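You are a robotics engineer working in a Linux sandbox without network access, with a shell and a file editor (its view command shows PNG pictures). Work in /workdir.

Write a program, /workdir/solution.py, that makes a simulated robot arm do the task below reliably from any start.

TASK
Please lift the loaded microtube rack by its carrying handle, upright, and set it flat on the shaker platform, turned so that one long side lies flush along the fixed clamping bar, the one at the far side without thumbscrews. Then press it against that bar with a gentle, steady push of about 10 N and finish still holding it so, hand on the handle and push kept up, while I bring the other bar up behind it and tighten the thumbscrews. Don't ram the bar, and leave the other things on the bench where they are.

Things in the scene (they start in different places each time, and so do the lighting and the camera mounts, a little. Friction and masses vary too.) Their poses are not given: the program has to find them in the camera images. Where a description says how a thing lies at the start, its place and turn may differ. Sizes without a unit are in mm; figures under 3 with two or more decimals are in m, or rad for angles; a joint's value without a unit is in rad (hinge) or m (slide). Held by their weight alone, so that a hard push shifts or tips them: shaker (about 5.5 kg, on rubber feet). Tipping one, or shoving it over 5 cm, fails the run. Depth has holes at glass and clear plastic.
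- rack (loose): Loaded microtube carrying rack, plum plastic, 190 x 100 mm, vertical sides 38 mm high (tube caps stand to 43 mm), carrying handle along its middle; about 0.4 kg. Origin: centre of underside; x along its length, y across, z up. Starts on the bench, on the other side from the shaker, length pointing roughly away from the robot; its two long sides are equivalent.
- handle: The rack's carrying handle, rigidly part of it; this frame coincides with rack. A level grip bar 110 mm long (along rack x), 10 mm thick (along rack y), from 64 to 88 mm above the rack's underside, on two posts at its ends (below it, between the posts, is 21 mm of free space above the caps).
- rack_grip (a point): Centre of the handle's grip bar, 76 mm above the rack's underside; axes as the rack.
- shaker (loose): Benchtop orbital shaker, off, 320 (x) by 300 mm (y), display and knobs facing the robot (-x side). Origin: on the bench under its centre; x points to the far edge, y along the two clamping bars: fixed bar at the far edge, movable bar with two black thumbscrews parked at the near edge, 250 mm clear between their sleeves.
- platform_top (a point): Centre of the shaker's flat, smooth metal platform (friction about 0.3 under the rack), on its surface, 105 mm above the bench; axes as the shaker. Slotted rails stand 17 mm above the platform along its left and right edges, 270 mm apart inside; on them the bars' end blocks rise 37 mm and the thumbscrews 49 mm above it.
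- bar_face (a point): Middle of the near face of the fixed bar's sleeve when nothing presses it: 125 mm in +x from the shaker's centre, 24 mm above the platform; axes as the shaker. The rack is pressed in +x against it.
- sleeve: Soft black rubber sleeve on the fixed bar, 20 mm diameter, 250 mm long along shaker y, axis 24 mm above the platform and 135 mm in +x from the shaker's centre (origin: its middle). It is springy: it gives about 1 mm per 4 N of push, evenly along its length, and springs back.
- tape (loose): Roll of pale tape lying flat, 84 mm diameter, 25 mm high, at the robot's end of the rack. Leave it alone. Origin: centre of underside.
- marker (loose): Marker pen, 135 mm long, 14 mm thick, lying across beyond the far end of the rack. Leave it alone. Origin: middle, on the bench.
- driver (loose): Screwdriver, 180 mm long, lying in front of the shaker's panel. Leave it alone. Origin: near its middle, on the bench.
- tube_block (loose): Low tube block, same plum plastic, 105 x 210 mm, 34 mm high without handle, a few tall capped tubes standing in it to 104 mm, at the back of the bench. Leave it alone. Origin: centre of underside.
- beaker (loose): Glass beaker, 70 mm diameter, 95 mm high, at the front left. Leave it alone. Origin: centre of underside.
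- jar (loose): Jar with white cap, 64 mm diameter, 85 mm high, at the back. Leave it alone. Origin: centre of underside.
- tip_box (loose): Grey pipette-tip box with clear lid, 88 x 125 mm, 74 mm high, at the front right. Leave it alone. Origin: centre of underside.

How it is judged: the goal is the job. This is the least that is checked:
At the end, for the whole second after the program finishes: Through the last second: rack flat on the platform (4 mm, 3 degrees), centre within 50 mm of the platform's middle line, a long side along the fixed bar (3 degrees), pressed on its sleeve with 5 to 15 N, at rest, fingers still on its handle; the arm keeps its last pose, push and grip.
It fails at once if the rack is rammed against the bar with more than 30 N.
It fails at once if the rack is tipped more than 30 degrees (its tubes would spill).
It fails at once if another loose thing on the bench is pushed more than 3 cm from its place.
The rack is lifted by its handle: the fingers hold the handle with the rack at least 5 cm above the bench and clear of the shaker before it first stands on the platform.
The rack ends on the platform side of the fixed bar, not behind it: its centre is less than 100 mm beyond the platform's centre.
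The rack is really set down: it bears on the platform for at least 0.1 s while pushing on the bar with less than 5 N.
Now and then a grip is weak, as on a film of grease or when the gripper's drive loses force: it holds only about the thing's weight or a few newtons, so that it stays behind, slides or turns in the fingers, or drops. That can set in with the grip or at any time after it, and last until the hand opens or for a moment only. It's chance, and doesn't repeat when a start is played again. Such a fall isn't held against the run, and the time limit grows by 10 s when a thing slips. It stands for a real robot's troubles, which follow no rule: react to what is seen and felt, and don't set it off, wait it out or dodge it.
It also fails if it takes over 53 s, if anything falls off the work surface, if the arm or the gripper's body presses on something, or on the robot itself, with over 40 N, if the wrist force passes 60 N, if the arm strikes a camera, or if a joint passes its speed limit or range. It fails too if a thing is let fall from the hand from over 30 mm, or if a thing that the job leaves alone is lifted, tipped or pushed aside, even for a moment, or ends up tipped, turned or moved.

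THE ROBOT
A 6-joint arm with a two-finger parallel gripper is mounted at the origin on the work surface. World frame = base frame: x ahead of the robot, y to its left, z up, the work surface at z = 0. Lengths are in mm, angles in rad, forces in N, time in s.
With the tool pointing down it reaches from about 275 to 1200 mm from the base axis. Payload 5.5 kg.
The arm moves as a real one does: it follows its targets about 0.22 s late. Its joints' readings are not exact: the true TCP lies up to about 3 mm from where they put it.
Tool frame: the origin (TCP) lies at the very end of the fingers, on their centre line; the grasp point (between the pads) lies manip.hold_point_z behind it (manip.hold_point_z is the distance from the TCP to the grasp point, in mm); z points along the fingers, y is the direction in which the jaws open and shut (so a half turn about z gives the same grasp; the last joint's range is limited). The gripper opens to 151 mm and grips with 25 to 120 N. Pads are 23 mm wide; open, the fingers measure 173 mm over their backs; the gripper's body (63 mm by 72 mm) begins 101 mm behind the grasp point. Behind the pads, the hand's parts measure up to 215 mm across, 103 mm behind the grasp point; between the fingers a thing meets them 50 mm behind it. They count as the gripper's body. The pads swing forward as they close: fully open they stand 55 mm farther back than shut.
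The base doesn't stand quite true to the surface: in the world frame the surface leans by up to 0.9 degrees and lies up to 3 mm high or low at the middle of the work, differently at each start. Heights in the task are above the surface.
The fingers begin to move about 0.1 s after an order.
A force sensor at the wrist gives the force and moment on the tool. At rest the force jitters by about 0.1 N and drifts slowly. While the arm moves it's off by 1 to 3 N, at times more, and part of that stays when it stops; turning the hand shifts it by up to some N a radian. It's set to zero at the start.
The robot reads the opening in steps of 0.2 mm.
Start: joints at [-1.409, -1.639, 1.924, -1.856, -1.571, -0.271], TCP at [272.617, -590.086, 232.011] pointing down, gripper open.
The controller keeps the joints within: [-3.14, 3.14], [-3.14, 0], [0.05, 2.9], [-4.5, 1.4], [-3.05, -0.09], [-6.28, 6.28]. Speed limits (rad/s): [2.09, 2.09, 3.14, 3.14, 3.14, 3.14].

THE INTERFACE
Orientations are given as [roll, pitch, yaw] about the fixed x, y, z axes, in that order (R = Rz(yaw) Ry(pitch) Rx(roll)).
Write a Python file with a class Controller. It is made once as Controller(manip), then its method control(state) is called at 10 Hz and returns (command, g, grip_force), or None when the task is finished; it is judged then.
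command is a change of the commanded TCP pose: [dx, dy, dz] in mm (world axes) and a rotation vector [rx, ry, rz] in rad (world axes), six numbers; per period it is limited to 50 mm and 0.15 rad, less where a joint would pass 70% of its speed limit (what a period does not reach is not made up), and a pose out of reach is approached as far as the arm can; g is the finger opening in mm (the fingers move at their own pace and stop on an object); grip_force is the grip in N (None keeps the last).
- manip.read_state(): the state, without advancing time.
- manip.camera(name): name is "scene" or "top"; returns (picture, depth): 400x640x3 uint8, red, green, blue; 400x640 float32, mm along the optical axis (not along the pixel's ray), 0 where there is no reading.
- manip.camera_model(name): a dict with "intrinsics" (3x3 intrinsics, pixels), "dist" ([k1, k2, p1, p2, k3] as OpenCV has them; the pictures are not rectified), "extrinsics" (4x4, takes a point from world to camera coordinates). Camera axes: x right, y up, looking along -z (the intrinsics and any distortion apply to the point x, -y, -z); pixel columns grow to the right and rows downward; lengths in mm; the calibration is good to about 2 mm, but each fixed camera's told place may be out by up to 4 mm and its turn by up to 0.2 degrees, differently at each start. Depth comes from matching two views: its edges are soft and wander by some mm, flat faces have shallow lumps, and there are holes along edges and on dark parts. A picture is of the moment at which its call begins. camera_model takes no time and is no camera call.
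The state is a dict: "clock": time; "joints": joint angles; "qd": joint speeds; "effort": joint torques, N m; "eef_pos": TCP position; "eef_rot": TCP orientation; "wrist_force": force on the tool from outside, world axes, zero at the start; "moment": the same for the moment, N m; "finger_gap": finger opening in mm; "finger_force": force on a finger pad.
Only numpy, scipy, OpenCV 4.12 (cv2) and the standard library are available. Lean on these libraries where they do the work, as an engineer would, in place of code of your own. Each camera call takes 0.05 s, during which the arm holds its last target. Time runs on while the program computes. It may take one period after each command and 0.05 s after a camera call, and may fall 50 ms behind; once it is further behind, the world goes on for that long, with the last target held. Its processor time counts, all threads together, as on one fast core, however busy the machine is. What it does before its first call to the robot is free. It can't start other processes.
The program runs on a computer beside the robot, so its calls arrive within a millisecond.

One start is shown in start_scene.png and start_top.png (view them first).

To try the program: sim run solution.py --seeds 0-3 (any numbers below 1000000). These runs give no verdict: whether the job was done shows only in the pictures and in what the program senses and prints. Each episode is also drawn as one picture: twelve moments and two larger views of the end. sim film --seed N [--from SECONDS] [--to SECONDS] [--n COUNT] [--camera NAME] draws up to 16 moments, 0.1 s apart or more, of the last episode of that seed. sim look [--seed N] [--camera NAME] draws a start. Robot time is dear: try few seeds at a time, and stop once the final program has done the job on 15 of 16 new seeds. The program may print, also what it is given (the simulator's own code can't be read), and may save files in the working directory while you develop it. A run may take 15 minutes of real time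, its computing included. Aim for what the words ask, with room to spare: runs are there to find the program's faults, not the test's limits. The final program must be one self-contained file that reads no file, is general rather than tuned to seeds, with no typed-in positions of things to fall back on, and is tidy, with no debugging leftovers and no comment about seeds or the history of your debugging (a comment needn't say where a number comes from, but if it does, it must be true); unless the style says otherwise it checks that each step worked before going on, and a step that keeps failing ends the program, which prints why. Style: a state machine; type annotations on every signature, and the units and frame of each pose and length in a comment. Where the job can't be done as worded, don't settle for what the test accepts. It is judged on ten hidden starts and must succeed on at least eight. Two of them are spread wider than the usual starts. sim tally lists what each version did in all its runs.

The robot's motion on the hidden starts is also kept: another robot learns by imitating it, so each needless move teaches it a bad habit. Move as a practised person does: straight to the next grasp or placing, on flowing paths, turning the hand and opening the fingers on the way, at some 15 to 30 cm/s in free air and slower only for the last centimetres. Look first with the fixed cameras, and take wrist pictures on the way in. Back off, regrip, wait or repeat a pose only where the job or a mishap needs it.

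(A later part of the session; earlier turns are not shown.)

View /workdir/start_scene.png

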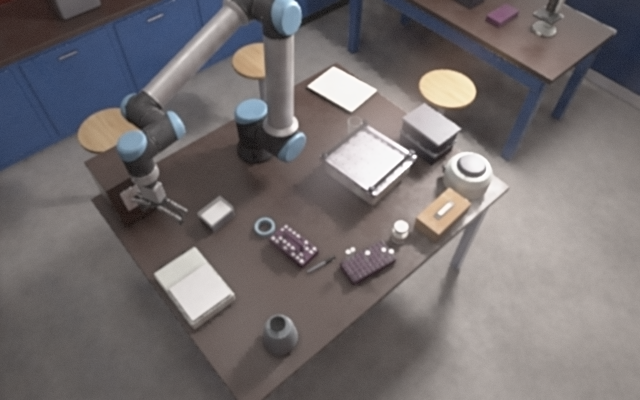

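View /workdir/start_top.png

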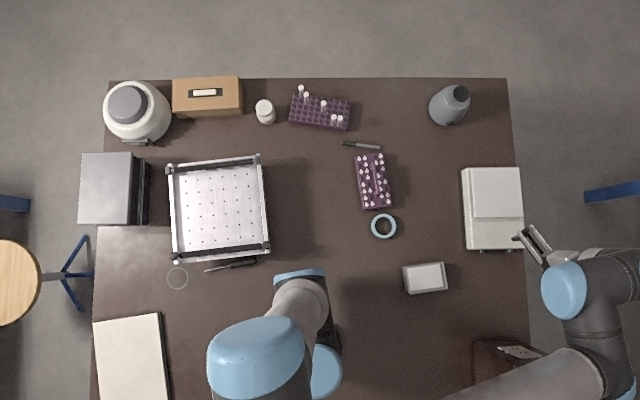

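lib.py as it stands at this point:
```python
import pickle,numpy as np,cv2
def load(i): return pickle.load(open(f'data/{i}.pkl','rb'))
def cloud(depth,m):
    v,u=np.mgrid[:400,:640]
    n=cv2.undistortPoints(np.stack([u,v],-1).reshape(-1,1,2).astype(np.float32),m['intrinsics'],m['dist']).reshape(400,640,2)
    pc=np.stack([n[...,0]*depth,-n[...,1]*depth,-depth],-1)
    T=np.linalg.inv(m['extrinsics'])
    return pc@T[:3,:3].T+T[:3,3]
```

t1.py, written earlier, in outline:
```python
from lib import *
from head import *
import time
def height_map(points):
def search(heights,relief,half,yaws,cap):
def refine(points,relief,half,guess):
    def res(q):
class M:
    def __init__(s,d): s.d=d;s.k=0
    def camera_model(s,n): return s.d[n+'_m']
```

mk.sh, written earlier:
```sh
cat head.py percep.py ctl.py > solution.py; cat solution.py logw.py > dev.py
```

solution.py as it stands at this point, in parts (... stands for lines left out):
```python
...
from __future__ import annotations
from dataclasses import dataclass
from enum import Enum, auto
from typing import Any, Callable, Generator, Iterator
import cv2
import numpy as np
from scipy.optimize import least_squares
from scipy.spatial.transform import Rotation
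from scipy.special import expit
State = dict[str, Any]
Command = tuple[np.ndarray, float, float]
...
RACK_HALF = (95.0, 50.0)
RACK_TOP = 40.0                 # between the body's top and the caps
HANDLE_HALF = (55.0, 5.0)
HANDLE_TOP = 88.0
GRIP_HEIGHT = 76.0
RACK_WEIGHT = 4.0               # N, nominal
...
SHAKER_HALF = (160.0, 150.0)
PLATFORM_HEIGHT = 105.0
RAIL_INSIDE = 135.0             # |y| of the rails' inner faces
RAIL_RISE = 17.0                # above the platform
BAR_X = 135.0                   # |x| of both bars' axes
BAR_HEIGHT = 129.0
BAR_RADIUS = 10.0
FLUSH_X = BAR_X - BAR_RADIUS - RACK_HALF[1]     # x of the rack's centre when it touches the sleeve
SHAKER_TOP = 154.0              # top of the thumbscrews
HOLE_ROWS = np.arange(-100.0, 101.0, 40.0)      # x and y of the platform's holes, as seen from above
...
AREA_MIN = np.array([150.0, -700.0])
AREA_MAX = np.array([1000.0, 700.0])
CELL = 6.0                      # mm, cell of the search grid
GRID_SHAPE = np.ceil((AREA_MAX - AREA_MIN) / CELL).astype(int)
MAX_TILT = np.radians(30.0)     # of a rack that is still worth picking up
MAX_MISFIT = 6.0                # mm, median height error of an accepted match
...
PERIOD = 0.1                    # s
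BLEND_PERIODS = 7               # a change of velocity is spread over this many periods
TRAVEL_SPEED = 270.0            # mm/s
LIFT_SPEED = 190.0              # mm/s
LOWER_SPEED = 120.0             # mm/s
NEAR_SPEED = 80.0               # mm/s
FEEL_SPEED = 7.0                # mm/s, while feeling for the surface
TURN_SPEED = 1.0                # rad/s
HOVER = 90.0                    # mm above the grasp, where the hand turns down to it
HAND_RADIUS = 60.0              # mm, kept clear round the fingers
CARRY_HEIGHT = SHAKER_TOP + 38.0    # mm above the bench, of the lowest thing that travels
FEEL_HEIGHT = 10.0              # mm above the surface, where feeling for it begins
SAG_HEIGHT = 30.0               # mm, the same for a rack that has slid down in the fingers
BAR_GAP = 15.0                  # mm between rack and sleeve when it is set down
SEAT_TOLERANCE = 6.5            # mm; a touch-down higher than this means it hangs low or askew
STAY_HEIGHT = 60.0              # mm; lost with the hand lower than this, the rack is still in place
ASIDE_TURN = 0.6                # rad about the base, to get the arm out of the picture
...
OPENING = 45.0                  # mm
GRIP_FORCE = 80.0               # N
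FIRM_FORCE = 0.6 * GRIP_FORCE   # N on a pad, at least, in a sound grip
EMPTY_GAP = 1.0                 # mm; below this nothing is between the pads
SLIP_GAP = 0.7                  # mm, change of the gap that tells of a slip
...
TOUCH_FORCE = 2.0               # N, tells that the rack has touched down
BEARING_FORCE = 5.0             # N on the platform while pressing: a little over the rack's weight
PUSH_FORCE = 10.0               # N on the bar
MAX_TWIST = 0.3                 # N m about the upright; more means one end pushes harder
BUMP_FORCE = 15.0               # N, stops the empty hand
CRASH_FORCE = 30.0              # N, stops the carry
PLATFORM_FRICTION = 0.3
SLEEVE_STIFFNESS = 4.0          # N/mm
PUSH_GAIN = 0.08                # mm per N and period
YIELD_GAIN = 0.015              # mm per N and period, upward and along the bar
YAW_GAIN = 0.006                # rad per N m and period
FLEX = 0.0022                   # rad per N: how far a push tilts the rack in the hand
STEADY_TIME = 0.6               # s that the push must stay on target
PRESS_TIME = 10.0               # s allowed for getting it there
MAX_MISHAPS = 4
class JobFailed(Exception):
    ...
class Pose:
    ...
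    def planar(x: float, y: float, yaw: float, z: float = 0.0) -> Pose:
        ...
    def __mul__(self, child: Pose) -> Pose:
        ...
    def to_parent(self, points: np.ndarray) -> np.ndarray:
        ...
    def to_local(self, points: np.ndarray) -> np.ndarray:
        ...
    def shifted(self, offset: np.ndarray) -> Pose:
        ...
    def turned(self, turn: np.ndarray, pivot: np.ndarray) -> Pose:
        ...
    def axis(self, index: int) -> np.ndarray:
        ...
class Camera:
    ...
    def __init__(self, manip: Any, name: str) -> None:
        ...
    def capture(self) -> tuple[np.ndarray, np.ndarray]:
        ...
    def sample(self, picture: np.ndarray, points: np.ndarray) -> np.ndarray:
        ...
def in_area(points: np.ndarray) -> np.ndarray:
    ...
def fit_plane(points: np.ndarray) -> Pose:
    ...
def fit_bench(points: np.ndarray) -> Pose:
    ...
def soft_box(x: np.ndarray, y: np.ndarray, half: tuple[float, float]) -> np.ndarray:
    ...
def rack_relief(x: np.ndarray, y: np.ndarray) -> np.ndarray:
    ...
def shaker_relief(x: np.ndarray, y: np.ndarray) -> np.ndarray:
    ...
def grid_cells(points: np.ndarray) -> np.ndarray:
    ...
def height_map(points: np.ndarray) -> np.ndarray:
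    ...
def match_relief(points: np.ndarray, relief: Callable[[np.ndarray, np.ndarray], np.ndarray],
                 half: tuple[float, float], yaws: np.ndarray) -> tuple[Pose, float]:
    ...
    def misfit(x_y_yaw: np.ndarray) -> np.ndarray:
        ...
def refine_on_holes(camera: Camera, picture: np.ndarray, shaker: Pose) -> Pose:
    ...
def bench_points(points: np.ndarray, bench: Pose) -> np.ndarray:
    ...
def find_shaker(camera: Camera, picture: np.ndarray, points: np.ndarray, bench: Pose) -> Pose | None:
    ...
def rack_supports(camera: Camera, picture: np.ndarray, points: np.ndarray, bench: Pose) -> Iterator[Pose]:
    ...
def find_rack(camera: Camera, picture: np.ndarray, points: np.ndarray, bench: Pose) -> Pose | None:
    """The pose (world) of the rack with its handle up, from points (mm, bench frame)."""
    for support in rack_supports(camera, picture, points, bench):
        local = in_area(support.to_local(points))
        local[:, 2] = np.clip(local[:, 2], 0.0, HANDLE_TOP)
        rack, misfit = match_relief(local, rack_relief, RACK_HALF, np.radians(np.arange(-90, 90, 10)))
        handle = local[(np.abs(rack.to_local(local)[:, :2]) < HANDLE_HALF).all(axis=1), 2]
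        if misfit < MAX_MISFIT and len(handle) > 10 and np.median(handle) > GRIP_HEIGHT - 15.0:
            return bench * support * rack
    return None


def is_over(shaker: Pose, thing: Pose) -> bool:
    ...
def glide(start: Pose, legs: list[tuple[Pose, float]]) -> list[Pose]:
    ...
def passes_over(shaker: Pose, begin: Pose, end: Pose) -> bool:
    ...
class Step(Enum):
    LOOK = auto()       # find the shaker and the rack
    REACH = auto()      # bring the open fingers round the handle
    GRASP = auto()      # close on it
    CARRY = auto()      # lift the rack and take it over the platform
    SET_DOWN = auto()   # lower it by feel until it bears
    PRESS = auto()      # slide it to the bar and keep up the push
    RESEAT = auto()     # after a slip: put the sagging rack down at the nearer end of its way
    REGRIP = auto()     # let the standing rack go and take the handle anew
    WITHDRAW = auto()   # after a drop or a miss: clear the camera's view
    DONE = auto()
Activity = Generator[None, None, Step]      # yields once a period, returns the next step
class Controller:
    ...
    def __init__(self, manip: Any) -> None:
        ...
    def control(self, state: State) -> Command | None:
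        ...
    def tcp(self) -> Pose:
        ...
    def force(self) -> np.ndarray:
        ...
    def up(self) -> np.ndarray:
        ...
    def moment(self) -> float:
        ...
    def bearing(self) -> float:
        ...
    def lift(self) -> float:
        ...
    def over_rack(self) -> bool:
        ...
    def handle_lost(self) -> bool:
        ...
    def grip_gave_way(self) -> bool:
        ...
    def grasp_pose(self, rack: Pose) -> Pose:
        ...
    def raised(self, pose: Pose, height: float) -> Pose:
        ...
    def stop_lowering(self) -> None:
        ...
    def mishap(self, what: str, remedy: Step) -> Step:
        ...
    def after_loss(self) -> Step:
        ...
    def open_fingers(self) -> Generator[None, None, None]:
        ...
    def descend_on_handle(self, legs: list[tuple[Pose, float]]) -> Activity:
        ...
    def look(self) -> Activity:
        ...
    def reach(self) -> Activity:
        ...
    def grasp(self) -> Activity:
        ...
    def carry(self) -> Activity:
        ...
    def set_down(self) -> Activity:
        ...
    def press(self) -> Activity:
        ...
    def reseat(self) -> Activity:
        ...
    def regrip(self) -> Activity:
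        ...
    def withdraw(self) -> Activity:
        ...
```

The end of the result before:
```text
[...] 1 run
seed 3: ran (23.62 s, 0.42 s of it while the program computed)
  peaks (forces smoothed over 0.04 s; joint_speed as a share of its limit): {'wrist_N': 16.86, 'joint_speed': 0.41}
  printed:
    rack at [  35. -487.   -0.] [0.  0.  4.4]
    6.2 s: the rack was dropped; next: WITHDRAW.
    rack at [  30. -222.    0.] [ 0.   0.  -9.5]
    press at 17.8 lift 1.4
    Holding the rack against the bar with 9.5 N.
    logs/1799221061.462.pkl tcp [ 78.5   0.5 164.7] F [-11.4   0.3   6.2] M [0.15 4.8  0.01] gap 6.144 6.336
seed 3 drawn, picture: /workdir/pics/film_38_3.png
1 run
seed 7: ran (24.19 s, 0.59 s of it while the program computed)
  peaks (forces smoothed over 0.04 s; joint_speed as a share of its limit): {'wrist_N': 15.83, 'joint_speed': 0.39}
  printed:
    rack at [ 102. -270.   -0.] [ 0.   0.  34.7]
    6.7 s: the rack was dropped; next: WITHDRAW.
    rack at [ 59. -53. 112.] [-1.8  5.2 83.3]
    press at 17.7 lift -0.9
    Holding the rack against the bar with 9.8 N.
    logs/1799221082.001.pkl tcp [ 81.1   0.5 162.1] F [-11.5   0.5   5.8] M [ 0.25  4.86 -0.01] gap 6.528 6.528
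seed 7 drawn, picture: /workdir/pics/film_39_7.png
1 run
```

```bash
cd /workdir; python3 - <<'E'
p=open('percep.py').read()
a="        local[:, 2] = np.clip(local[:, 2], 0.0, HANDLE_TOP)\n"
assert a in p
p=p.replace(a,"        local[(local[:, 2] < 0.0) | (local[:, 2] > HANDLE_TOP + 10.0), 2] = 0.0     # cannot be the rack\n")
open('percep.py','w').write(p)
E
sh mk.sh; cp solution.py pp.py; cat > t3.py <<'E'
from lib import *
from pp import *
from t1 import M,search
Y=np.radians(np.arange(-90,90,10))
for i in range(12):
    m=M(load(i)); m.k=i%3; cam=Camera(m,'top')
    pic,P=cam.capture(); b=fit_bench(P); P=bench_points(P,b)
    L=P.copy(); L[(L[:,2]<0)|(L[:,2]>98),2]=0
    r,e=match_relief(L,rack_relief,RACK_HALF,Y); l=r.to_local(L)
    h=l[(abs(l[:,:2])<HANDLE_HALF).all(1),2]
    c1=search(height_map(L),rack_relief,RACK_HALF,Y,100)[0]**.5
    keep=~(abs(l[:,:2])<(110,65)).all(1)
    c2=search(height_map(L[keep]),rack_relief,RACK_HALF,Y,100)[0]**.5
    print(i,round(e,1),len(h),np.median(h).round(),round(c1,1),round(c2,1),r.pos.round(1),'no rack ->',find_rack(cam,pic,P[keep],b))
E
python3 t3.py; cat solution.py; awk 'length>115' solution.py
```

```text
0 3.3 83 75.0 9.7 19.0 [580.2 224.4   0. ] no rack -> None
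1 3.1 97 73.0 7.8 19.4 [ 542.4 -205.2    0. ] no rack -> None
2 3.6 102 70.0 6.9 18.3 [481.2 155.5   0. ] no rack -> None
3 3.1 104 73.0 9.0 17.6 [ 588.6 -139.7    0. ] no rack -> None
4 4.0 118 76.0 9.9 18.0 [571.6 329.5   0. ] no rack -> None
5 3.0 84 70.0 6.5 17.5 [ 625.6 -262.8    0. ] no rack -> None
6 3.2 85 77.0 10.1 18.4 [457.5 174.8   0. ] no rack -> None
7 3.0 75 74.0 8.1 18.2 [ 547.2 -107.1    0. ] no rack -> None
8 4.2 89 72.0 9.3 18.0 [675.8 117.3   0. ] no rack -> None
9 3.7 92 77.0 10.2 18.5 [461.4 264.2   0. ] no rack -> None
10 3.7 117 73.0 9.6 19.2 [ 634.2 -339.1    0. ] no rack -> None
11 3.6 100 72.0 8.1 18.5 [591.7 147.6   0. ] no rack -> None
"""Carry the microtube rack to the shaker, set it down and hold it against the fixed bar.

Units: mm, rad, N, s. Poses are in the world (robot base) frame unless a comment says otherwise.
The bench frame has its origin under the base and its z axis along the bench's normal.
"""
from __future__ import annotations

from dataclasses import dataclass
from enum import Enum, auto
from typing import Any, Callable, Generator, Iterator

import cv2
import numpy as np
from scipy.optimize import least_squares
from scipy.spatial.transform import Rotation
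from scipy.special import expit

State = dict[str, Any]
Command = tuple[np.ndarray, float, float]

# Rack, mm in the rack frame (origin: centre of the underside).
RACK_HALF = (95.0, 50.0)
RACK_TOP = 40.0                 # between the body's top and the caps
HANDLE_HALF = (55.0, 5.0)
HANDLE_TOP = 88.0
GRIP_HEIGHT = 76.0
RACK_WEIGHT = 4.0               # N, nominal

# Shaker, mm in the shaker frame (origin: on the bench under its centre).
SHAKER_HALF = (160.0, 150.0)
PLATFORM_HEIGHT = 105.0
RAIL_INSIDE = 135.0             # |y| of the rails' inner faces
RAIL_RISE = 17.0                # above the platform
BAR_X = 135.0                   # |x| of both bars' axes
BAR_HEIGHT = 129.0
BAR_RADIUS = 10.0
FLUSH_X = BAR_X - BAR_RADIUS - RACK_HALF[1]     # x of the rack's centre when it touches the sleeve
SHAKER_TOP = 154.0              # top of the thumbscrews
HOLE_ROWS = np.arange(-100.0, 101.0, 40.0)      # x and y of the platform's holes, as seen from above

# Part of the bench that is searched, mm in the bench frame.
AREA_MIN = np.array([150.0, -700.0])
AREA_MAX = np.array([1000.0, 700.0])
CELL = 6.0                      # mm, cell of the search grid
GRID_SHAPE = np.ceil((AREA_MAX - AREA_MIN) / CELL).astype(int)
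MAX_TILT = np.radians(30.0)     # of a rack that is still worth picking up
MAX_MISFIT = 6.0                # mm, median height error of an accepted match

# Motion.
PERIOD = 0.1                    # s
BLEND_PERIODS = 7               # a change of velocity is spread over this many periods
TRAVEL_SPEED = 270.0            # mm/s
LIFT_SPEED = 190.0              # mm/s
LOWER_SPEED = 120.0             # mm/s
NEAR_SPEED = 80.0               # mm/s
FEEL_SPEED = 7.0                # mm/s, while feeling for the surface
TURN_SPEED = 1.0                # rad/s
HOVER = 90.0                    # mm above the grasp, where the hand turns down to it
HAND_RADIUS = 60.0              # mm, kept clear round the fingers
CARRY_HEIGHT = SHAKER_TOP + 38.0    # mm above the bench, of the lowest thing that travels
FEEL_HEIGHT = 10.0              # mm above the surface, where feeling for it begins
SAG_HEIGHT = 30.0               # mm, the same for a rack that has slid down in the fingers
BAR_GAP = 15.0                  # mm between rack and sleeve when it is set down
SEAT_TOLERANCE = 6.5            # mm; a touch-down higher than this means it hangs low or askew
STAY_HEIGHT = 60.0              # mm; lost with the hand lower than this, the rack is still in place
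ASIDE_TURN = 0.6                # rad about the base, to get the arm out of the picture

# Grip.
OPENING = 45.0                  # mm
GRIP_FORCE = 80.0               # N
FIRM_FORCE = 0.6 * GRIP_FORCE   # N on a pad, at least, in a sound grip
EMPTY_GAP = 1.0                 # mm; below this nothing is between the pads
SLIP_GAP = 0.7                  # mm, change of the gap that tells of a slip

# Contact.
TOUCH_FORCE = 2.0               # N, tells that the rack has touched down
BEARING_FORCE = 5.0             # N on the platform while pressing: a little over the rack's weight
PUSH_FORCE = 10.0               # N on the bar
MAX_TWIST = 0.3                 # N m about the upright; more means one end pushes harder
BUMP_FORCE = 15.0               # N, stops the empty hand
CRASH_FORCE = 30.0              # N, stops the carry
PLATFORM_FRICTION = 0.3
SLEEVE_STIFFNESS = 4.0          # N/mm
PUSH_GAIN = 0.08                # mm per N and period
YIELD_GAIN = 0.015              # mm per N and period, upward and along the bar
YAW_GAIN = 0.006                # rad per N m and period
FLEX = 0.0022                   # rad per N: how far a push tilts the rack in the hand
STEADY_TIME = 0.6               # s that the push must stay on target
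PRESS_TIME = 10.0               # s allowed for getting it there
MAX_MISHAPS = 4


class JobFailed(Exception):
    """A step cannot be done; the message says why."""


@dataclass(frozen=True)
class Pose:
    """A frame given in a parent frame: origin in mm, and orientation."""
    pos: np.ndarray
    rot: Rotation

    @staticmethod
    def planar(x: float, y: float, yaw: float, z: float = 0.0) -> Pose:
        """A level frame at x, y, z (mm, parent frame), turned by yaw (rad)."""
        return Pose(np.array([x, y, z]), Rotation.from_euler("z", yaw))

    def __mul__(self, child: Pose) -> Pose:
        return Pose(self.to_parent(child.pos), self.rot * child.rot)

    def to_parent(self, points: np.ndarray) -> np.ndarray:
        """Points (mm) from this frame into the parent frame."""
        return points @ self.rot.as_matrix().T + self.pos

    def to_local(self, points: np.ndarray) -> np.ndarray:
        """Points (mm) from the parent frame into this frame."""
        return (points - self.pos) @ self.rot.as_matrix()

    def shifted(self, offset: np.ndarray) -> Pose:
        """The same orientation, moved by offset (mm, parent frame)."""
        return Pose(self.pos + offset, self.rot)

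    def turned(self, turn: np.ndarray, pivot: np.ndarray) -> Pose:
        """Rotated by a rotation vector (rad) about a pivot (mm), both in the parent frame."""
        rotation = Rotation.from_rotvec(turn)
        return Pose(pivot + rotation.apply(self.pos - pivot), rotation * self.rot)

    def axis(self, index: int) -> np.ndarray:
        """Unit vector of this frame's x (0), y (1) or z (2) axis in the parent frame."""
        return self.rot.as_matrix()[:, index]


# ---------------------------------------------------------------- perception

class Camera:
    """A fixed colour and depth camera."""

    def __init__(self, manip: Any, name: str) -> None:
        model = manip.camera_model(name)
        self.manip, self.name = manip, name
        self.matrix, self.dist = np.asarray(model["intrinsics"]), np.asarray(model["dist"])
        to_world = np.linalg.inv(model["extrinsics"])
        # Camera frame in OpenCV's axes (x right, y down, z ahead), mm in the world.
        self.pose = Pose(to_world[:3, 3], Rotation.from_matrix(to_world[:3, :3] * [1, -1, -1]))
        pixels = np.mgrid[:640, :400].T.reshape(-1, 1, 2).astype(np.float32)
        rays = cv2.undistortPoints(pixels, self.matrix, self.dist).reshape(-1, 2)
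        self.rays = np.c_[rays, np.ones(len(rays))]

    def capture(self) -> tuple[np.ndarray, np.ndarray]:
        """The colour picture and the depth readings as N x 3 points (mm, world)."""
        picture, depth = self.manip.camera(self.name)
        depth = depth.reshape(-1, 1)
        return picture, self.pose.to_parent((self.rays * depth)[depth[:, 0] > 0])

    def sample(self, picture: np.ndarray, points: np.ndarray) -> np.ndarray:
        """The picture's values where an H x W x 3 grid of points (mm, world) appears in it."""
        local = self.pose.to_local(points.reshape(-1, 3))
        pixels, _ = cv2.projectPoints(local, np.zeros(3), np.zeros(3), self.matrix, self.dist)
        pixels = pixels.reshape(*points.shape[:2], 2).astype(np.float32)
        return cv2.remap(picture, pixels, None, cv2.INTER_LINEAR)


def in_area(points: np.ndarray) -> np.ndarray:
    """Those points (mm) that lie over the searched part of the bench."""
    return points[((points[:, :2] > AREA_MIN) & (points[:, :2] < AREA_MAX)).all(axis=1)]


def fit_plane(points: np.ndarray) -> Pose:
    """A frame in the plane that most points (mm) lie in, with its origin on their z axis."""
    design = np.c_[points[:, :2], np.ones(len(points))]
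    plane = np.linalg.lstsq(design, points[:, 2], rcond=None)[0]
    for band in (20.0, 10.0, 6.0, 5.0):     # mm
        near = np.abs(points[:, 2] - design @ plane) < band
        plane = np.linalg.lstsq(design[near], points[near, 2], rcond=None)[0]
    slope = max(np.hypot(plane[0], plane[1]), 1e-9)
    tilt = np.arctan(slope) / slope * np.array([plane[1], -plane[0], 0.0])
    return Pose(np.array([0.0, 0.0, plane[2]]), Rotation.from_rotvec(tilt))


def fit_bench(points: np.ndarray) -> Pose:
    """The bench frame in the world, from depth points (mm, world)."""
    points = in_area(points[::5])
    points = points[np.abs(points[:, 2]) < 20.0]
    if len(points) < 500:
        raise JobFailed("the bench is not seen")
    return fit_plane(points)


def soft_box(x: np.ndarray, y: np.ndarray, half: tuple[float, float]) -> np.ndarray:
    """1 inside a centred rectangle (mm), 0 outside, with edges as soft as the depth's."""
    return expit((half[0] - np.abs(x)) / 2.0) * expit((half[1] - np.abs(y)) / 2.0)


def rack_relief(x: np.ndarray, y: np.ndarray) -> np.ndarray:
    """Height (mm) of the rack seen from above, at x, y (mm, rack frame)."""
    return (RACK_TOP * soft_box(x, y, RACK_HALF)
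            + (HANDLE_TOP - RACK_TOP) * soft_box(x, y, HANDLE_HALF))


def shaker_relief(x: np.ndarray, y: np.ndarray) -> np.ndarray:
    """Height (mm) of the shaker seen from above, at x, y (mm, shaker frame)."""
    bars = soft_box(np.abs(x) - BAR_X, y, (BAR_RADIUS, SHAKER_HALF[1]))
    rails = soft_box(x, np.abs(y) - RAIL_INSIDE - 5.0, (SHAKER_HALF[0], 5.0))
    return (PLATFORM_HEIGHT * soft_box(x, y, SHAKER_HALF)
            + np.maximum((BAR_HEIGHT + BAR_RADIUS - PLATFORM_HEIGHT) * bars, RAIL_RISE * rails))


def grid_cells(points: np.ndarray) -> np.ndarray:
    """Flat index in the search grid of each point (mm, within the searched area)."""
    return np.ravel_multi_index(((points[:, :2] - AREA_MIN) / CELL).astype(int).T, GRID_SHAPE)


def height_map(points: np.ndarray) -> np.ndarray:
    """Mean height (mm) of the points in each cell of the search grid; 0 where there are none."""
    cells = grid_cells(points)
    sums = np.bincount(cells, points[:, 2], GRID_SHAPE.prod())
    counts = np.bincount(cells, minlength=GRID_SHAPE.prod())
    return (sums / np.maximum(counts, 1)).reshape(GRID_SHAPE).astype(np.float32)


def match_relief(points: np.ndarray, relief: Callable[[np.ndarray, np.ndarray], np.ndarray],
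                 half: tuple[float, float], yaws: np.ndarray) -> tuple[Pose, float]:
    """Where a relief best fits the points (mm): its pose in their frame and the median misfit (mm)."""
    reach = np.array(half) + 15.0           # mm, the outline with a rim of its surroundings
    radius = int(np.hypot(*reach) / CELL)
    heights = np.pad(height_map(points), radius)
    grid_x, grid_y = np.mgrid[-radius:radius + 1, -radius:radius + 1] * CELL
    matches = []
    for yaw in yaws:
        x = np.cos(yaw) * grid_x + np.sin(yaw) * grid_y
        y = np.cos(yaw) * grid_y - np.sin(yaw) * grid_x
        mask = ((np.abs(x) < reach[0]) & (np.abs(y) < reach[1])).astype(np.float32)
        costs = cv2.matchTemplate(heights, relief(x, y).astype(np.float32), cv2.TM_SQDIFF, mask=mask)
        cost, _, (column, row), _ = cv2.minMaxLoc(costs)
        matches.append((cost / mask.sum(), *(AREA_MIN + (np.array([row, column]) + 0.5) * CELL), yaw))
    guess = min(matches)[1:]
    near = points[(np.abs(Pose.planar(*guess).to_local(points)[:, :2]) < reach).all(axis=1)]
    if len(near) < 100:
        return Pose.planar(*guess), np.inf

    def misfit(x_y_yaw: np.ndarray) -> np.ndarray:
        local = Pose.planar(*x_y_yaw).to_local(near)
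        return relief(local[:, 0], local[:, 1]) - local[:, 2]

    fit = least_squares(misfit, guess, loss="soft_l1", f_scale=5.0, x_scale=[1, 1, 0.01], max_nfev=15)
    return Pose.planar(*fit.x), float(np.median(np.abs(fit.fun)))


def refine_on_holes(camera: Camera, picture: np.ndarray, shaker: Pose) -> Pose:
    """The shaker's pose (world) sharpened on its platform's hole grid, if that can be seen."""
    step = 2.0                              # mm between samples
    window = np.moveaxis(np.mgrid[-7:8, -7:8] * step, 0, -1).reshape(-1, 2)
    expected = np.array([(x, y) for x in HOLE_ROWS for y in HOLE_ROWS])
    spots = expected[:, None] + window
    spots = np.dstack([spots, np.full(spots.shape[:2], PLATFORM_HEIGHT)])
    grey = cv2.cvtColor(picture, cv2.COLOR_RGB2GRAY)
    dots = cv2.morphologyEx(grey, cv2.MORPH_BLACKHAT, np.ones((3, 3), np.uint8))
    darkness = camera.sample(dots.astype(np.float32), shaker.to_parent(spots))
    weights = np.maximum(darkness - 0.5 * darkness.max(axis=1, keepdims=True), 1e-6)
    seen = expected + weights @ window / weights.sum(axis=1, keepdims=True)
    warp, inliers = cv2.estimateAffinePartial2D(expected, seen, ransacReprojThreshold=2.0)
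    if warp is None or inliers.sum() < len(expected) / 3:
        return shaker
    return shaker * Pose.planar(warp[0, 2], warp[1, 2], np.arctan2(warp[1, 0], warp[0, 0]))


def bench_points(points: np.ndarray, bench: Pose) -> np.ndarray:
    """Depth points (mm, world) in the bench frame, without the floor and the raised arm."""
    points = in_area(bench.to_local(points))
    return points[(points[:, 2] > -20.0) & (points[:, 2] < SHAKER_TOP + HANDLE_TOP)]


def find_shaker(camera: Camera, picture: np.ndarray, points: np.ndarray, bench: Pose) -> Pose | None:
    """The shaker's pose (world), from points (mm, bench frame). Its panel faces the robot."""
    shaker, misfit = match_relief(points, shaker_relief, SHAKER_HALF, np.radians(np.arange(-54, 55, 9)))
    return refine_on_holes(camera, picture, bench * shaker) if misfit < MAX_MISFIT else None


def rack_supports(camera: Camera, picture: np.ndarray, points: np.ndarray, bench: Pose) -> Iterator[Pose]:
    """Planes (bench frame) the rack may stand on: bench, platform, or aslant on something."""
    yield Pose.planar(0.0, 0.0, 0.0)
    yield Pose.planar(0.0, 0.0, 0.0, PLATFORM_HEIGHT)
    pixels = np.resize(bench.to_parent(points), (len(points) // 500 + 1, 500, 3))
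    red, green, blue = camera.sample(picture, pixels).reshape(-1, 3)[:len(points)].T.astype(float)
    plum = points[(np.minimum(red, blue) > 1.13 * green) & (points[:, 2] > 15.0)]
    filled = cv2.dilate((height_map(plum) > 0).astype(np.uint8), np.ones((3, 3), np.uint8))
< truncated lines 299-354 >
... it to the bar and keep up the push
    RESEAT = auto()     # after a slip: put the sagging rack down at the nearer end of its way
    REGRIP = auto()     # let the standing rack go and take the handle anew
    WITHDRAW = auto()   # after a drop or a miss: clear the camera's view
    DONE = auto()


Activity = Generator[None, None, Step]      # yields once a period, returns the next step


class Controller:
    """Runs the steps. Each sets self.target (TCP pose, world) and self.opening (mm) as it goes."""

    def __init__(self, manip: Any) -> None:
        self.camera = Camera(manip, "top")
        self.tcp_height = GRIP_HEIGHT - manip.hold_point_z      # mm above the held rack's underside
        self.steps: dict[Step, Callable[[], Activity]] = {
            Step.LOOK: self.look, Step.REACH: self.reach, Step.GRASP: self.grasp,
            Step.CARRY: self.carry, Step.SET_DOWN: self.set_down, Step.PRESS: self.press,
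            Step.RESEAT: self.reseat, Step.REGRIP: self.regrip, Step.WITHDRAW: self.withdraw}
        self.activity = self.look()
        self.state: State = manip.read_state()
        self.home = self.target = self.tcp      # TCP poses, world
        self.opening = float(self.state["finger_gap"])
        self.bench: Pose | None = None          # world
        self.shaker: Pose | None = None         # world
        self.rack: Pose | None = None           # world: where it stands or is about to
        self.placed = False                     # whether self.rack is its place before the bar
        self.firm_gap = 0.0                     # mm, finger gap just after the grasp
        self.slipped = False                    # whether the present grasp has given way
        self.tare = np.zeros(3)                 # N, world: wrist force with the rack hanging free
        self.tare_moment = 0.0                  # N m about the upright, likewise
        self.mishaps = 0

    def control(self, state: State) -> Command | None:
        self.state = state
        before = self.target
        while True:
            try:
                next(self.activity)
                break
            except StopIteration as finished:
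                if finished.value is Step.DONE:
                    return None
                self.activity = self.steps[finished.value]()
            except JobFailed as failure:
                print(f"Giving up: {failure}.")
                return None
        turn = (self.target.rot * before.rot.inv()).as_rotvec()
        return np.r_[self.target.pos - before.pos, turn], self.opening, GRIP_FORCE

    # What is sensed

    @property
    def tcp(self) -> Pose:
        """The measured TCP pose, world."""
        return Pose(np.array(self.state["eef_pos"]), Rotation.from_euler("xyz", self.state["eef_rot"]))

    @property
    def force(self) -> np.ndarray:
        """The wrist force, N, world."""
        return np.array(self.state["wrist_force"])

    @property
    def up(self) -> np.ndarray:
        """The bench's unit normal, world."""
        return self.bench.axis(2)

    @property
    def moment(self) -> float:
        """The wrist moment about the bench's normal, N m."""
        return float(self.state["moment"] @ self.up)

    @property
    def bearing(self) -> float:
        """Force (N) with which the held rack bears on what is under it."""
        return float((self.force - self.tare) @ self.up)

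    @property
    def lift(self) -> float:
        """Height (mm) of the hand above where it holds the rack standing at self.rack."""
        return float(self.rack.to_local(self.tcp.pos)[2] - self.tcp_height)

    def over_rack(self) -> bool:
        """Whether the hand is being kept straight above self.rack."""
        offset = self.target.pos - self.grasp_pose(self.rack).pos
        return bool(np.linalg.norm(np.cross(offset, self.up)) < 10.0)

    def handle_lost(self) -> bool:
        return self.state["finger_gap"] < EMPTY_GAP

    def grip_gave_way(self) -> bool:
        """The pads flex, so the gap narrows as the handle slides towards their tips."""
        self.slipped |= bool(abs(self.state["finger_gap"] - self.firm_gap) > SLIP_GAP
                             or self.state["finger_force"] < FIRM_FORCE)
        return self.slipped

    # Helpers

    def grasp_pose(self, rack: Pose) -> Pose:
        """TCP pose (world) that holds a rack (world): of the two, the one that needs less turn."""
        choices = [rack * Pose(np.array([0.0, 0.0, self.tcp_height]), Rotation.from_euler("xz", [np.pi, yaw]))
                   for yaw in (0.0, np.pi)]
        return min(choices, key=lambda pose: (pose.rot * self.target.rot.inv()).magnitude())

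    def raised(self, pose: Pose, height: float) -> Pose:
        """The pose (world) moved along the bench's normal to a height (mm) above the bench."""
        return pose.shifted((height - self.bench.to_local(pose.pos)[2]) * self.up)

    def stop_lowering(self) -> None:
        """Take the target back to the height that the lagging arm has reached."""
        self.target = self.raised(self.target, self.bench.to_local(self.tcp.pos)[2])

    def mishap(self, what: str, remedy: Step) -> Step:
        """Report a mishap and go on to its remedy, unless there have been too many."""
        self.mishaps += 1
        if self.mishaps > MAX_MISHAPS:
            raise JobFailed(f"{what}, after {MAX_MISHAPS} earlier mishaps")
        print(f"{self.state['clock']:.1f} s: {what}; next: {remedy.name}.")
        return remedy

    def after_loss(self) -> Step:
        """The remedy for a lost handle: take it again where it stands, or look where it fell."""
        if self.over_rack() and self.lift < (SAG_HEIGHT if self.placed else STAY_HEIGHT):
            return self.mishap("the handle slid out of the fingers", Step.REGRIP)
        return self.mishap("the rack was dropped", Step.WITHDRAW)

    def open_fingers(self) -> Generator[None, None, None]:
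        self.opening, self.slipped = OPENING, False
        for _ in range(15):
            if self.state["finger_gap"] > OPENING - 15.0:
                return
            yield
        raise JobFailed("the fingers do not open")

    def descend_on_handle(self, legs: list[tuple[Pose, float]]) -> Activity:
        """Follow legs of (TCP pose in the world, mm/s) that end with the fingers round the handle."""
        resting = self.force
        for self.target in glide(self.target, legs):
            if np.linalg.norm(self.force - resting) > BUMP_FORCE:
                self.target = self.tcp
                return self.mishap("the fingers met something", Step.WITHDRAW)
            yield
        for _ in range(10):
            if np.linalg.norm(self.tcp.pos - self.target.pos) < 4.0:
                return Step.GRASP
            yield
        raise JobFailed("the arm cannot reach the handle")

    # Steps

    def look(self) -> Activity:
        for _ in range(3):
            picture, points = self.camera.capture()
            self.bench = self.bench or fit_bench(points)
            points = bench_points(points, self.bench)
            self.shaker = find_shaker(self.camera, picture, points, self.bench) or self.shaker
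            rack = self.shaker and find_rack(self.camera, picture, points, self.bench)
            if rack:
                self.rack, self.placed = rack, False
                return Step.REACH
            if np.linalg.norm(self.target.pos - self.home.pos) > 1.0:   # the arm may hide it
                for self.target in glide(self.target, [(self.home, TRAVEL_SPEED)]):
                    yield
            yield
        raise JobFailed("no upright rack is seen" if self.shaker else "the shaker is not seen")

    def reach(self) -> Activity:
        self.opening = OPENING
        grasp, normal = self.grasp_pose(self.rack), self.rack.axis(2)
        hover = grasp.shifted(HOVER * normal)
        if passes_over(self.shaker, self.target, grasp) and not is_over(self.shaker, self.rack):
            hover = self.raised(hover, CARRY_HEIGHT)
        return (yield from self.descend_on_handle(
            [(hover, TRAVEL_SPEED), (grasp.shifted(20.0 * normal), LIFT_SPEED), (grasp, NEAR_SPEED)]))

    def grasp(self) -> Activity:
        self.opening = 0.0
        self.tare, self.tare_moment = self.force - RACK_WEIGHT * self.up, self.moment
        for _ in range(12):
            gap = self.state["finger_gap"]
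            yield
            if self.handle_lost():
                return self.mishap("the fingers closed on nothing", Step.WITHDRAW)
            if self.state["finger_force"] > FIRM_FORCE and abs(self.state["finger_gap"] - gap) < 0.3:
                if gap > 2 * HANDLE_HALF[1] + 3.0:
                    return self.mishap("the fingers closed on something else", Step.WITHDRAW)
                self.firm_gap = self.state["finger_gap"]
                return Step.PRESS if self.placed else Step.CARRY
        return self.mishap("the grip is weak", Step.REGRIP)

    def carry(self) -> Activity:
        place = self.shaker * Pose.planar(FLUSH_X - BAR_GAP, 0.0, np.pi / 2, PLATFORM_HEIGHT)
        start, end = self.target, self.grasp_pose(place)
        path = glide(start, [(self.raised(start, CARRY_HEIGHT + self.tcp_height), LIFT_SPEED),
                             (self.raised(end, CARRY_HEIGHT + self.tcp_height), TRAVEL_SPEED),
                             (end.shifted(FEEL_HEIGHT * self.up), LOWER_SPEED)])
        forces = []
        for pose in path:
            forces.append(self.force)
            if self.handle_lost():
                return self.after_loss()
            if self.grip_gave_way() and self.over_rack():
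                return Step.RESEAT
            if np.linalg.norm(self.force - self.tare) > CRASH_FORCE:
                self.target = self.tcp
                yield
                raise JobFailed("the rack met something on its way")
            if self.slipped and np.linalg.norm(pose.pos - end.pos) < SAG_HEIGHT:
                break
            self.target = pose
            yield
        self.rack, self.placed = place, True
        if self.slipped:
            return Step.RESEAT
        self.tare, self.tare_moment = np.median(forces[-7:], axis=0), self.moment
        return Step.SET_DOWN

    def set_down(self) -> Activity:
        forces, touching = [self.tare] * 3, 0       # N, world; periods
        while touching < 3:
            if self.grip_gave_way():
                return Step.RESEAT
            if self.lift < -FEEL_HEIGHT:
                raise JobFailed("the platform is not felt under the rack")
            touching = touching + 1 if self.bearing > TOUCH_FORCE else 0
            if touching == 0:
                forces.append(self.force)
                self.tare = np.median(forces[-7:], axis=0)
                self.target = self.target.shifted(-FEEL_SPEED * PERIOD * self.up)
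            elif touching == 1:
                self.stop_lowering()
            yield
        if self.lift > SEAT_TOLERANCE:
            return self.mishap("the rack hangs low or askew", Step.REGRIP)
        return Step.PRESS

    def press(self) -> Activity:
        """Integral control of the push on the bar and the load on the platform; rub and twist go to zero."""
        ahead, along = self.shaker.axis(0), self.shaker.axis(1)
        sliding, lean, steady = False, 0.0, 0               # lean in rad, steady in periods
        for _ in range(int(PRESS_TIME / PERIOD)):
            thrust = float((self.tare - self.force) @ ahead)
            push = thrust - PLATFORM_FRICTION * max(self.bearing, 0.0)
            twist = self.moment - self.tare_moment
            gap = FLUSH_X - self.shaker.to_local(self.tcp.pos)[0]       # mm, rack to sleeve as seen
            if self.handle_lost():
                return self.mishap("the handle was lost while pressing", Step.WITHDRAW)
            if self.grip_gave_way():
                advance = (self.tcp.pos - self.rack.pos) @ ahead - max(push, 0.0) / SLEEVE_STIFFNESS
                self.rack = self.rack.shifted(advance * ahead)
                return self.mishap("the grip gave way while pressing", Step.REGRIP)
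            if gap < -BAR_GAP - 5.0:
                raise JobFailed("the bar is not felt where it was seen")

            seated = abs(self.bearing - BEARING_FORCE) < 2.5
            on_target = seated and abs(push - PUSH_FORCE) < 0.7 and abs(twist) < MAX_TWIST
            steady = steady + 1 if on_target else 0
            if steady * PERIOD >= STEADY_TIME:
                if gap > BAR_GAP - 2.0:
                    raise JobFailed("the rack is blocked short of the bar")
                print(f"Holding the rack against the bar with {push:.1f} N.")
                return Step.DONE

            sliding = sliding or seated
            rub = float((self.force - self.tare) @ along)
            shift = YIELD_GAIN * ((self.bearing - BEARING_FORCE) * self.up + rub * along)
            turn = np.zeros(3)
            if sliding:
                shift += PUSH_GAIN * (PUSH_FORCE - push) * ahead
                more_lean = 0.5 * (FLEX * np.clip(thrust, 0.0, 1.5 * PUSH_FORCE) - lean)
                lean += more_lean
                turn -= more_lean * along
            if push > 0.3 * PUSH_FORCE:
                turn += YAW_GAIN * twist * self.up
            underside = self.target.pos - self.tcp_height * self.up
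            self.target = self.target.turned(turn, underside).shifted(shift)
            yield
        raise JobFailed("the push does not settle")

    def reseat(self) -> Activity:
        if self.lift > SAG_HEIGHT:
            above = self.grasp_pose(self.rack).shifted(SAG_HEIGHT * self.up)
            for pose in glide(self.target, [(above, LOWER_SPEED)]):
                if self.handle_lost():
                    return self.after_loss()
                self.target = pose
                yield
        self.stop_lowering()
        while self.lift > 1.5 and self.bearing < RACK_WEIGHT + TOUCH_FORCE:
            if self.handle_lost():
                return self.after_loss()
            self.target = self.target.shifted(-FEEL_SPEED * PERIOD * self.up)
            yield
        self.stop_lowering()
        return self.mishap("the grip gave way", Step.REGRIP)

    def regrip(self) -> Activity:
        yield from self.open_fingers()
        return (yield from self.descend_on_handle([(self.grasp_pose(self.rack), NEAR_SPEED)]))

    def withdraw(self) -> Activity:
        yield from self.open_fingers()
        above = self.raised(self.target, CARRY_HEIGHT + self.tcp_height)
        azimuth, home_azimuth = (np.arctan2(pose.pos[1], pose.pos[0]) for pose in (above, self.home))
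        swing = max(min(azimuth, 0.0) - ASIDE_TURN - home_azimuth, 0.0)     # rad, short of the start pose
        aside = Pose(Rotation.from_euler("z", swing).apply(self.home.pos), above.rot)
        for self.target in glide(self.target, [(above, LIFT_SPEED), (aside, TRAVEL_SPEED)]):
            yield
        return Step.LOOK
```

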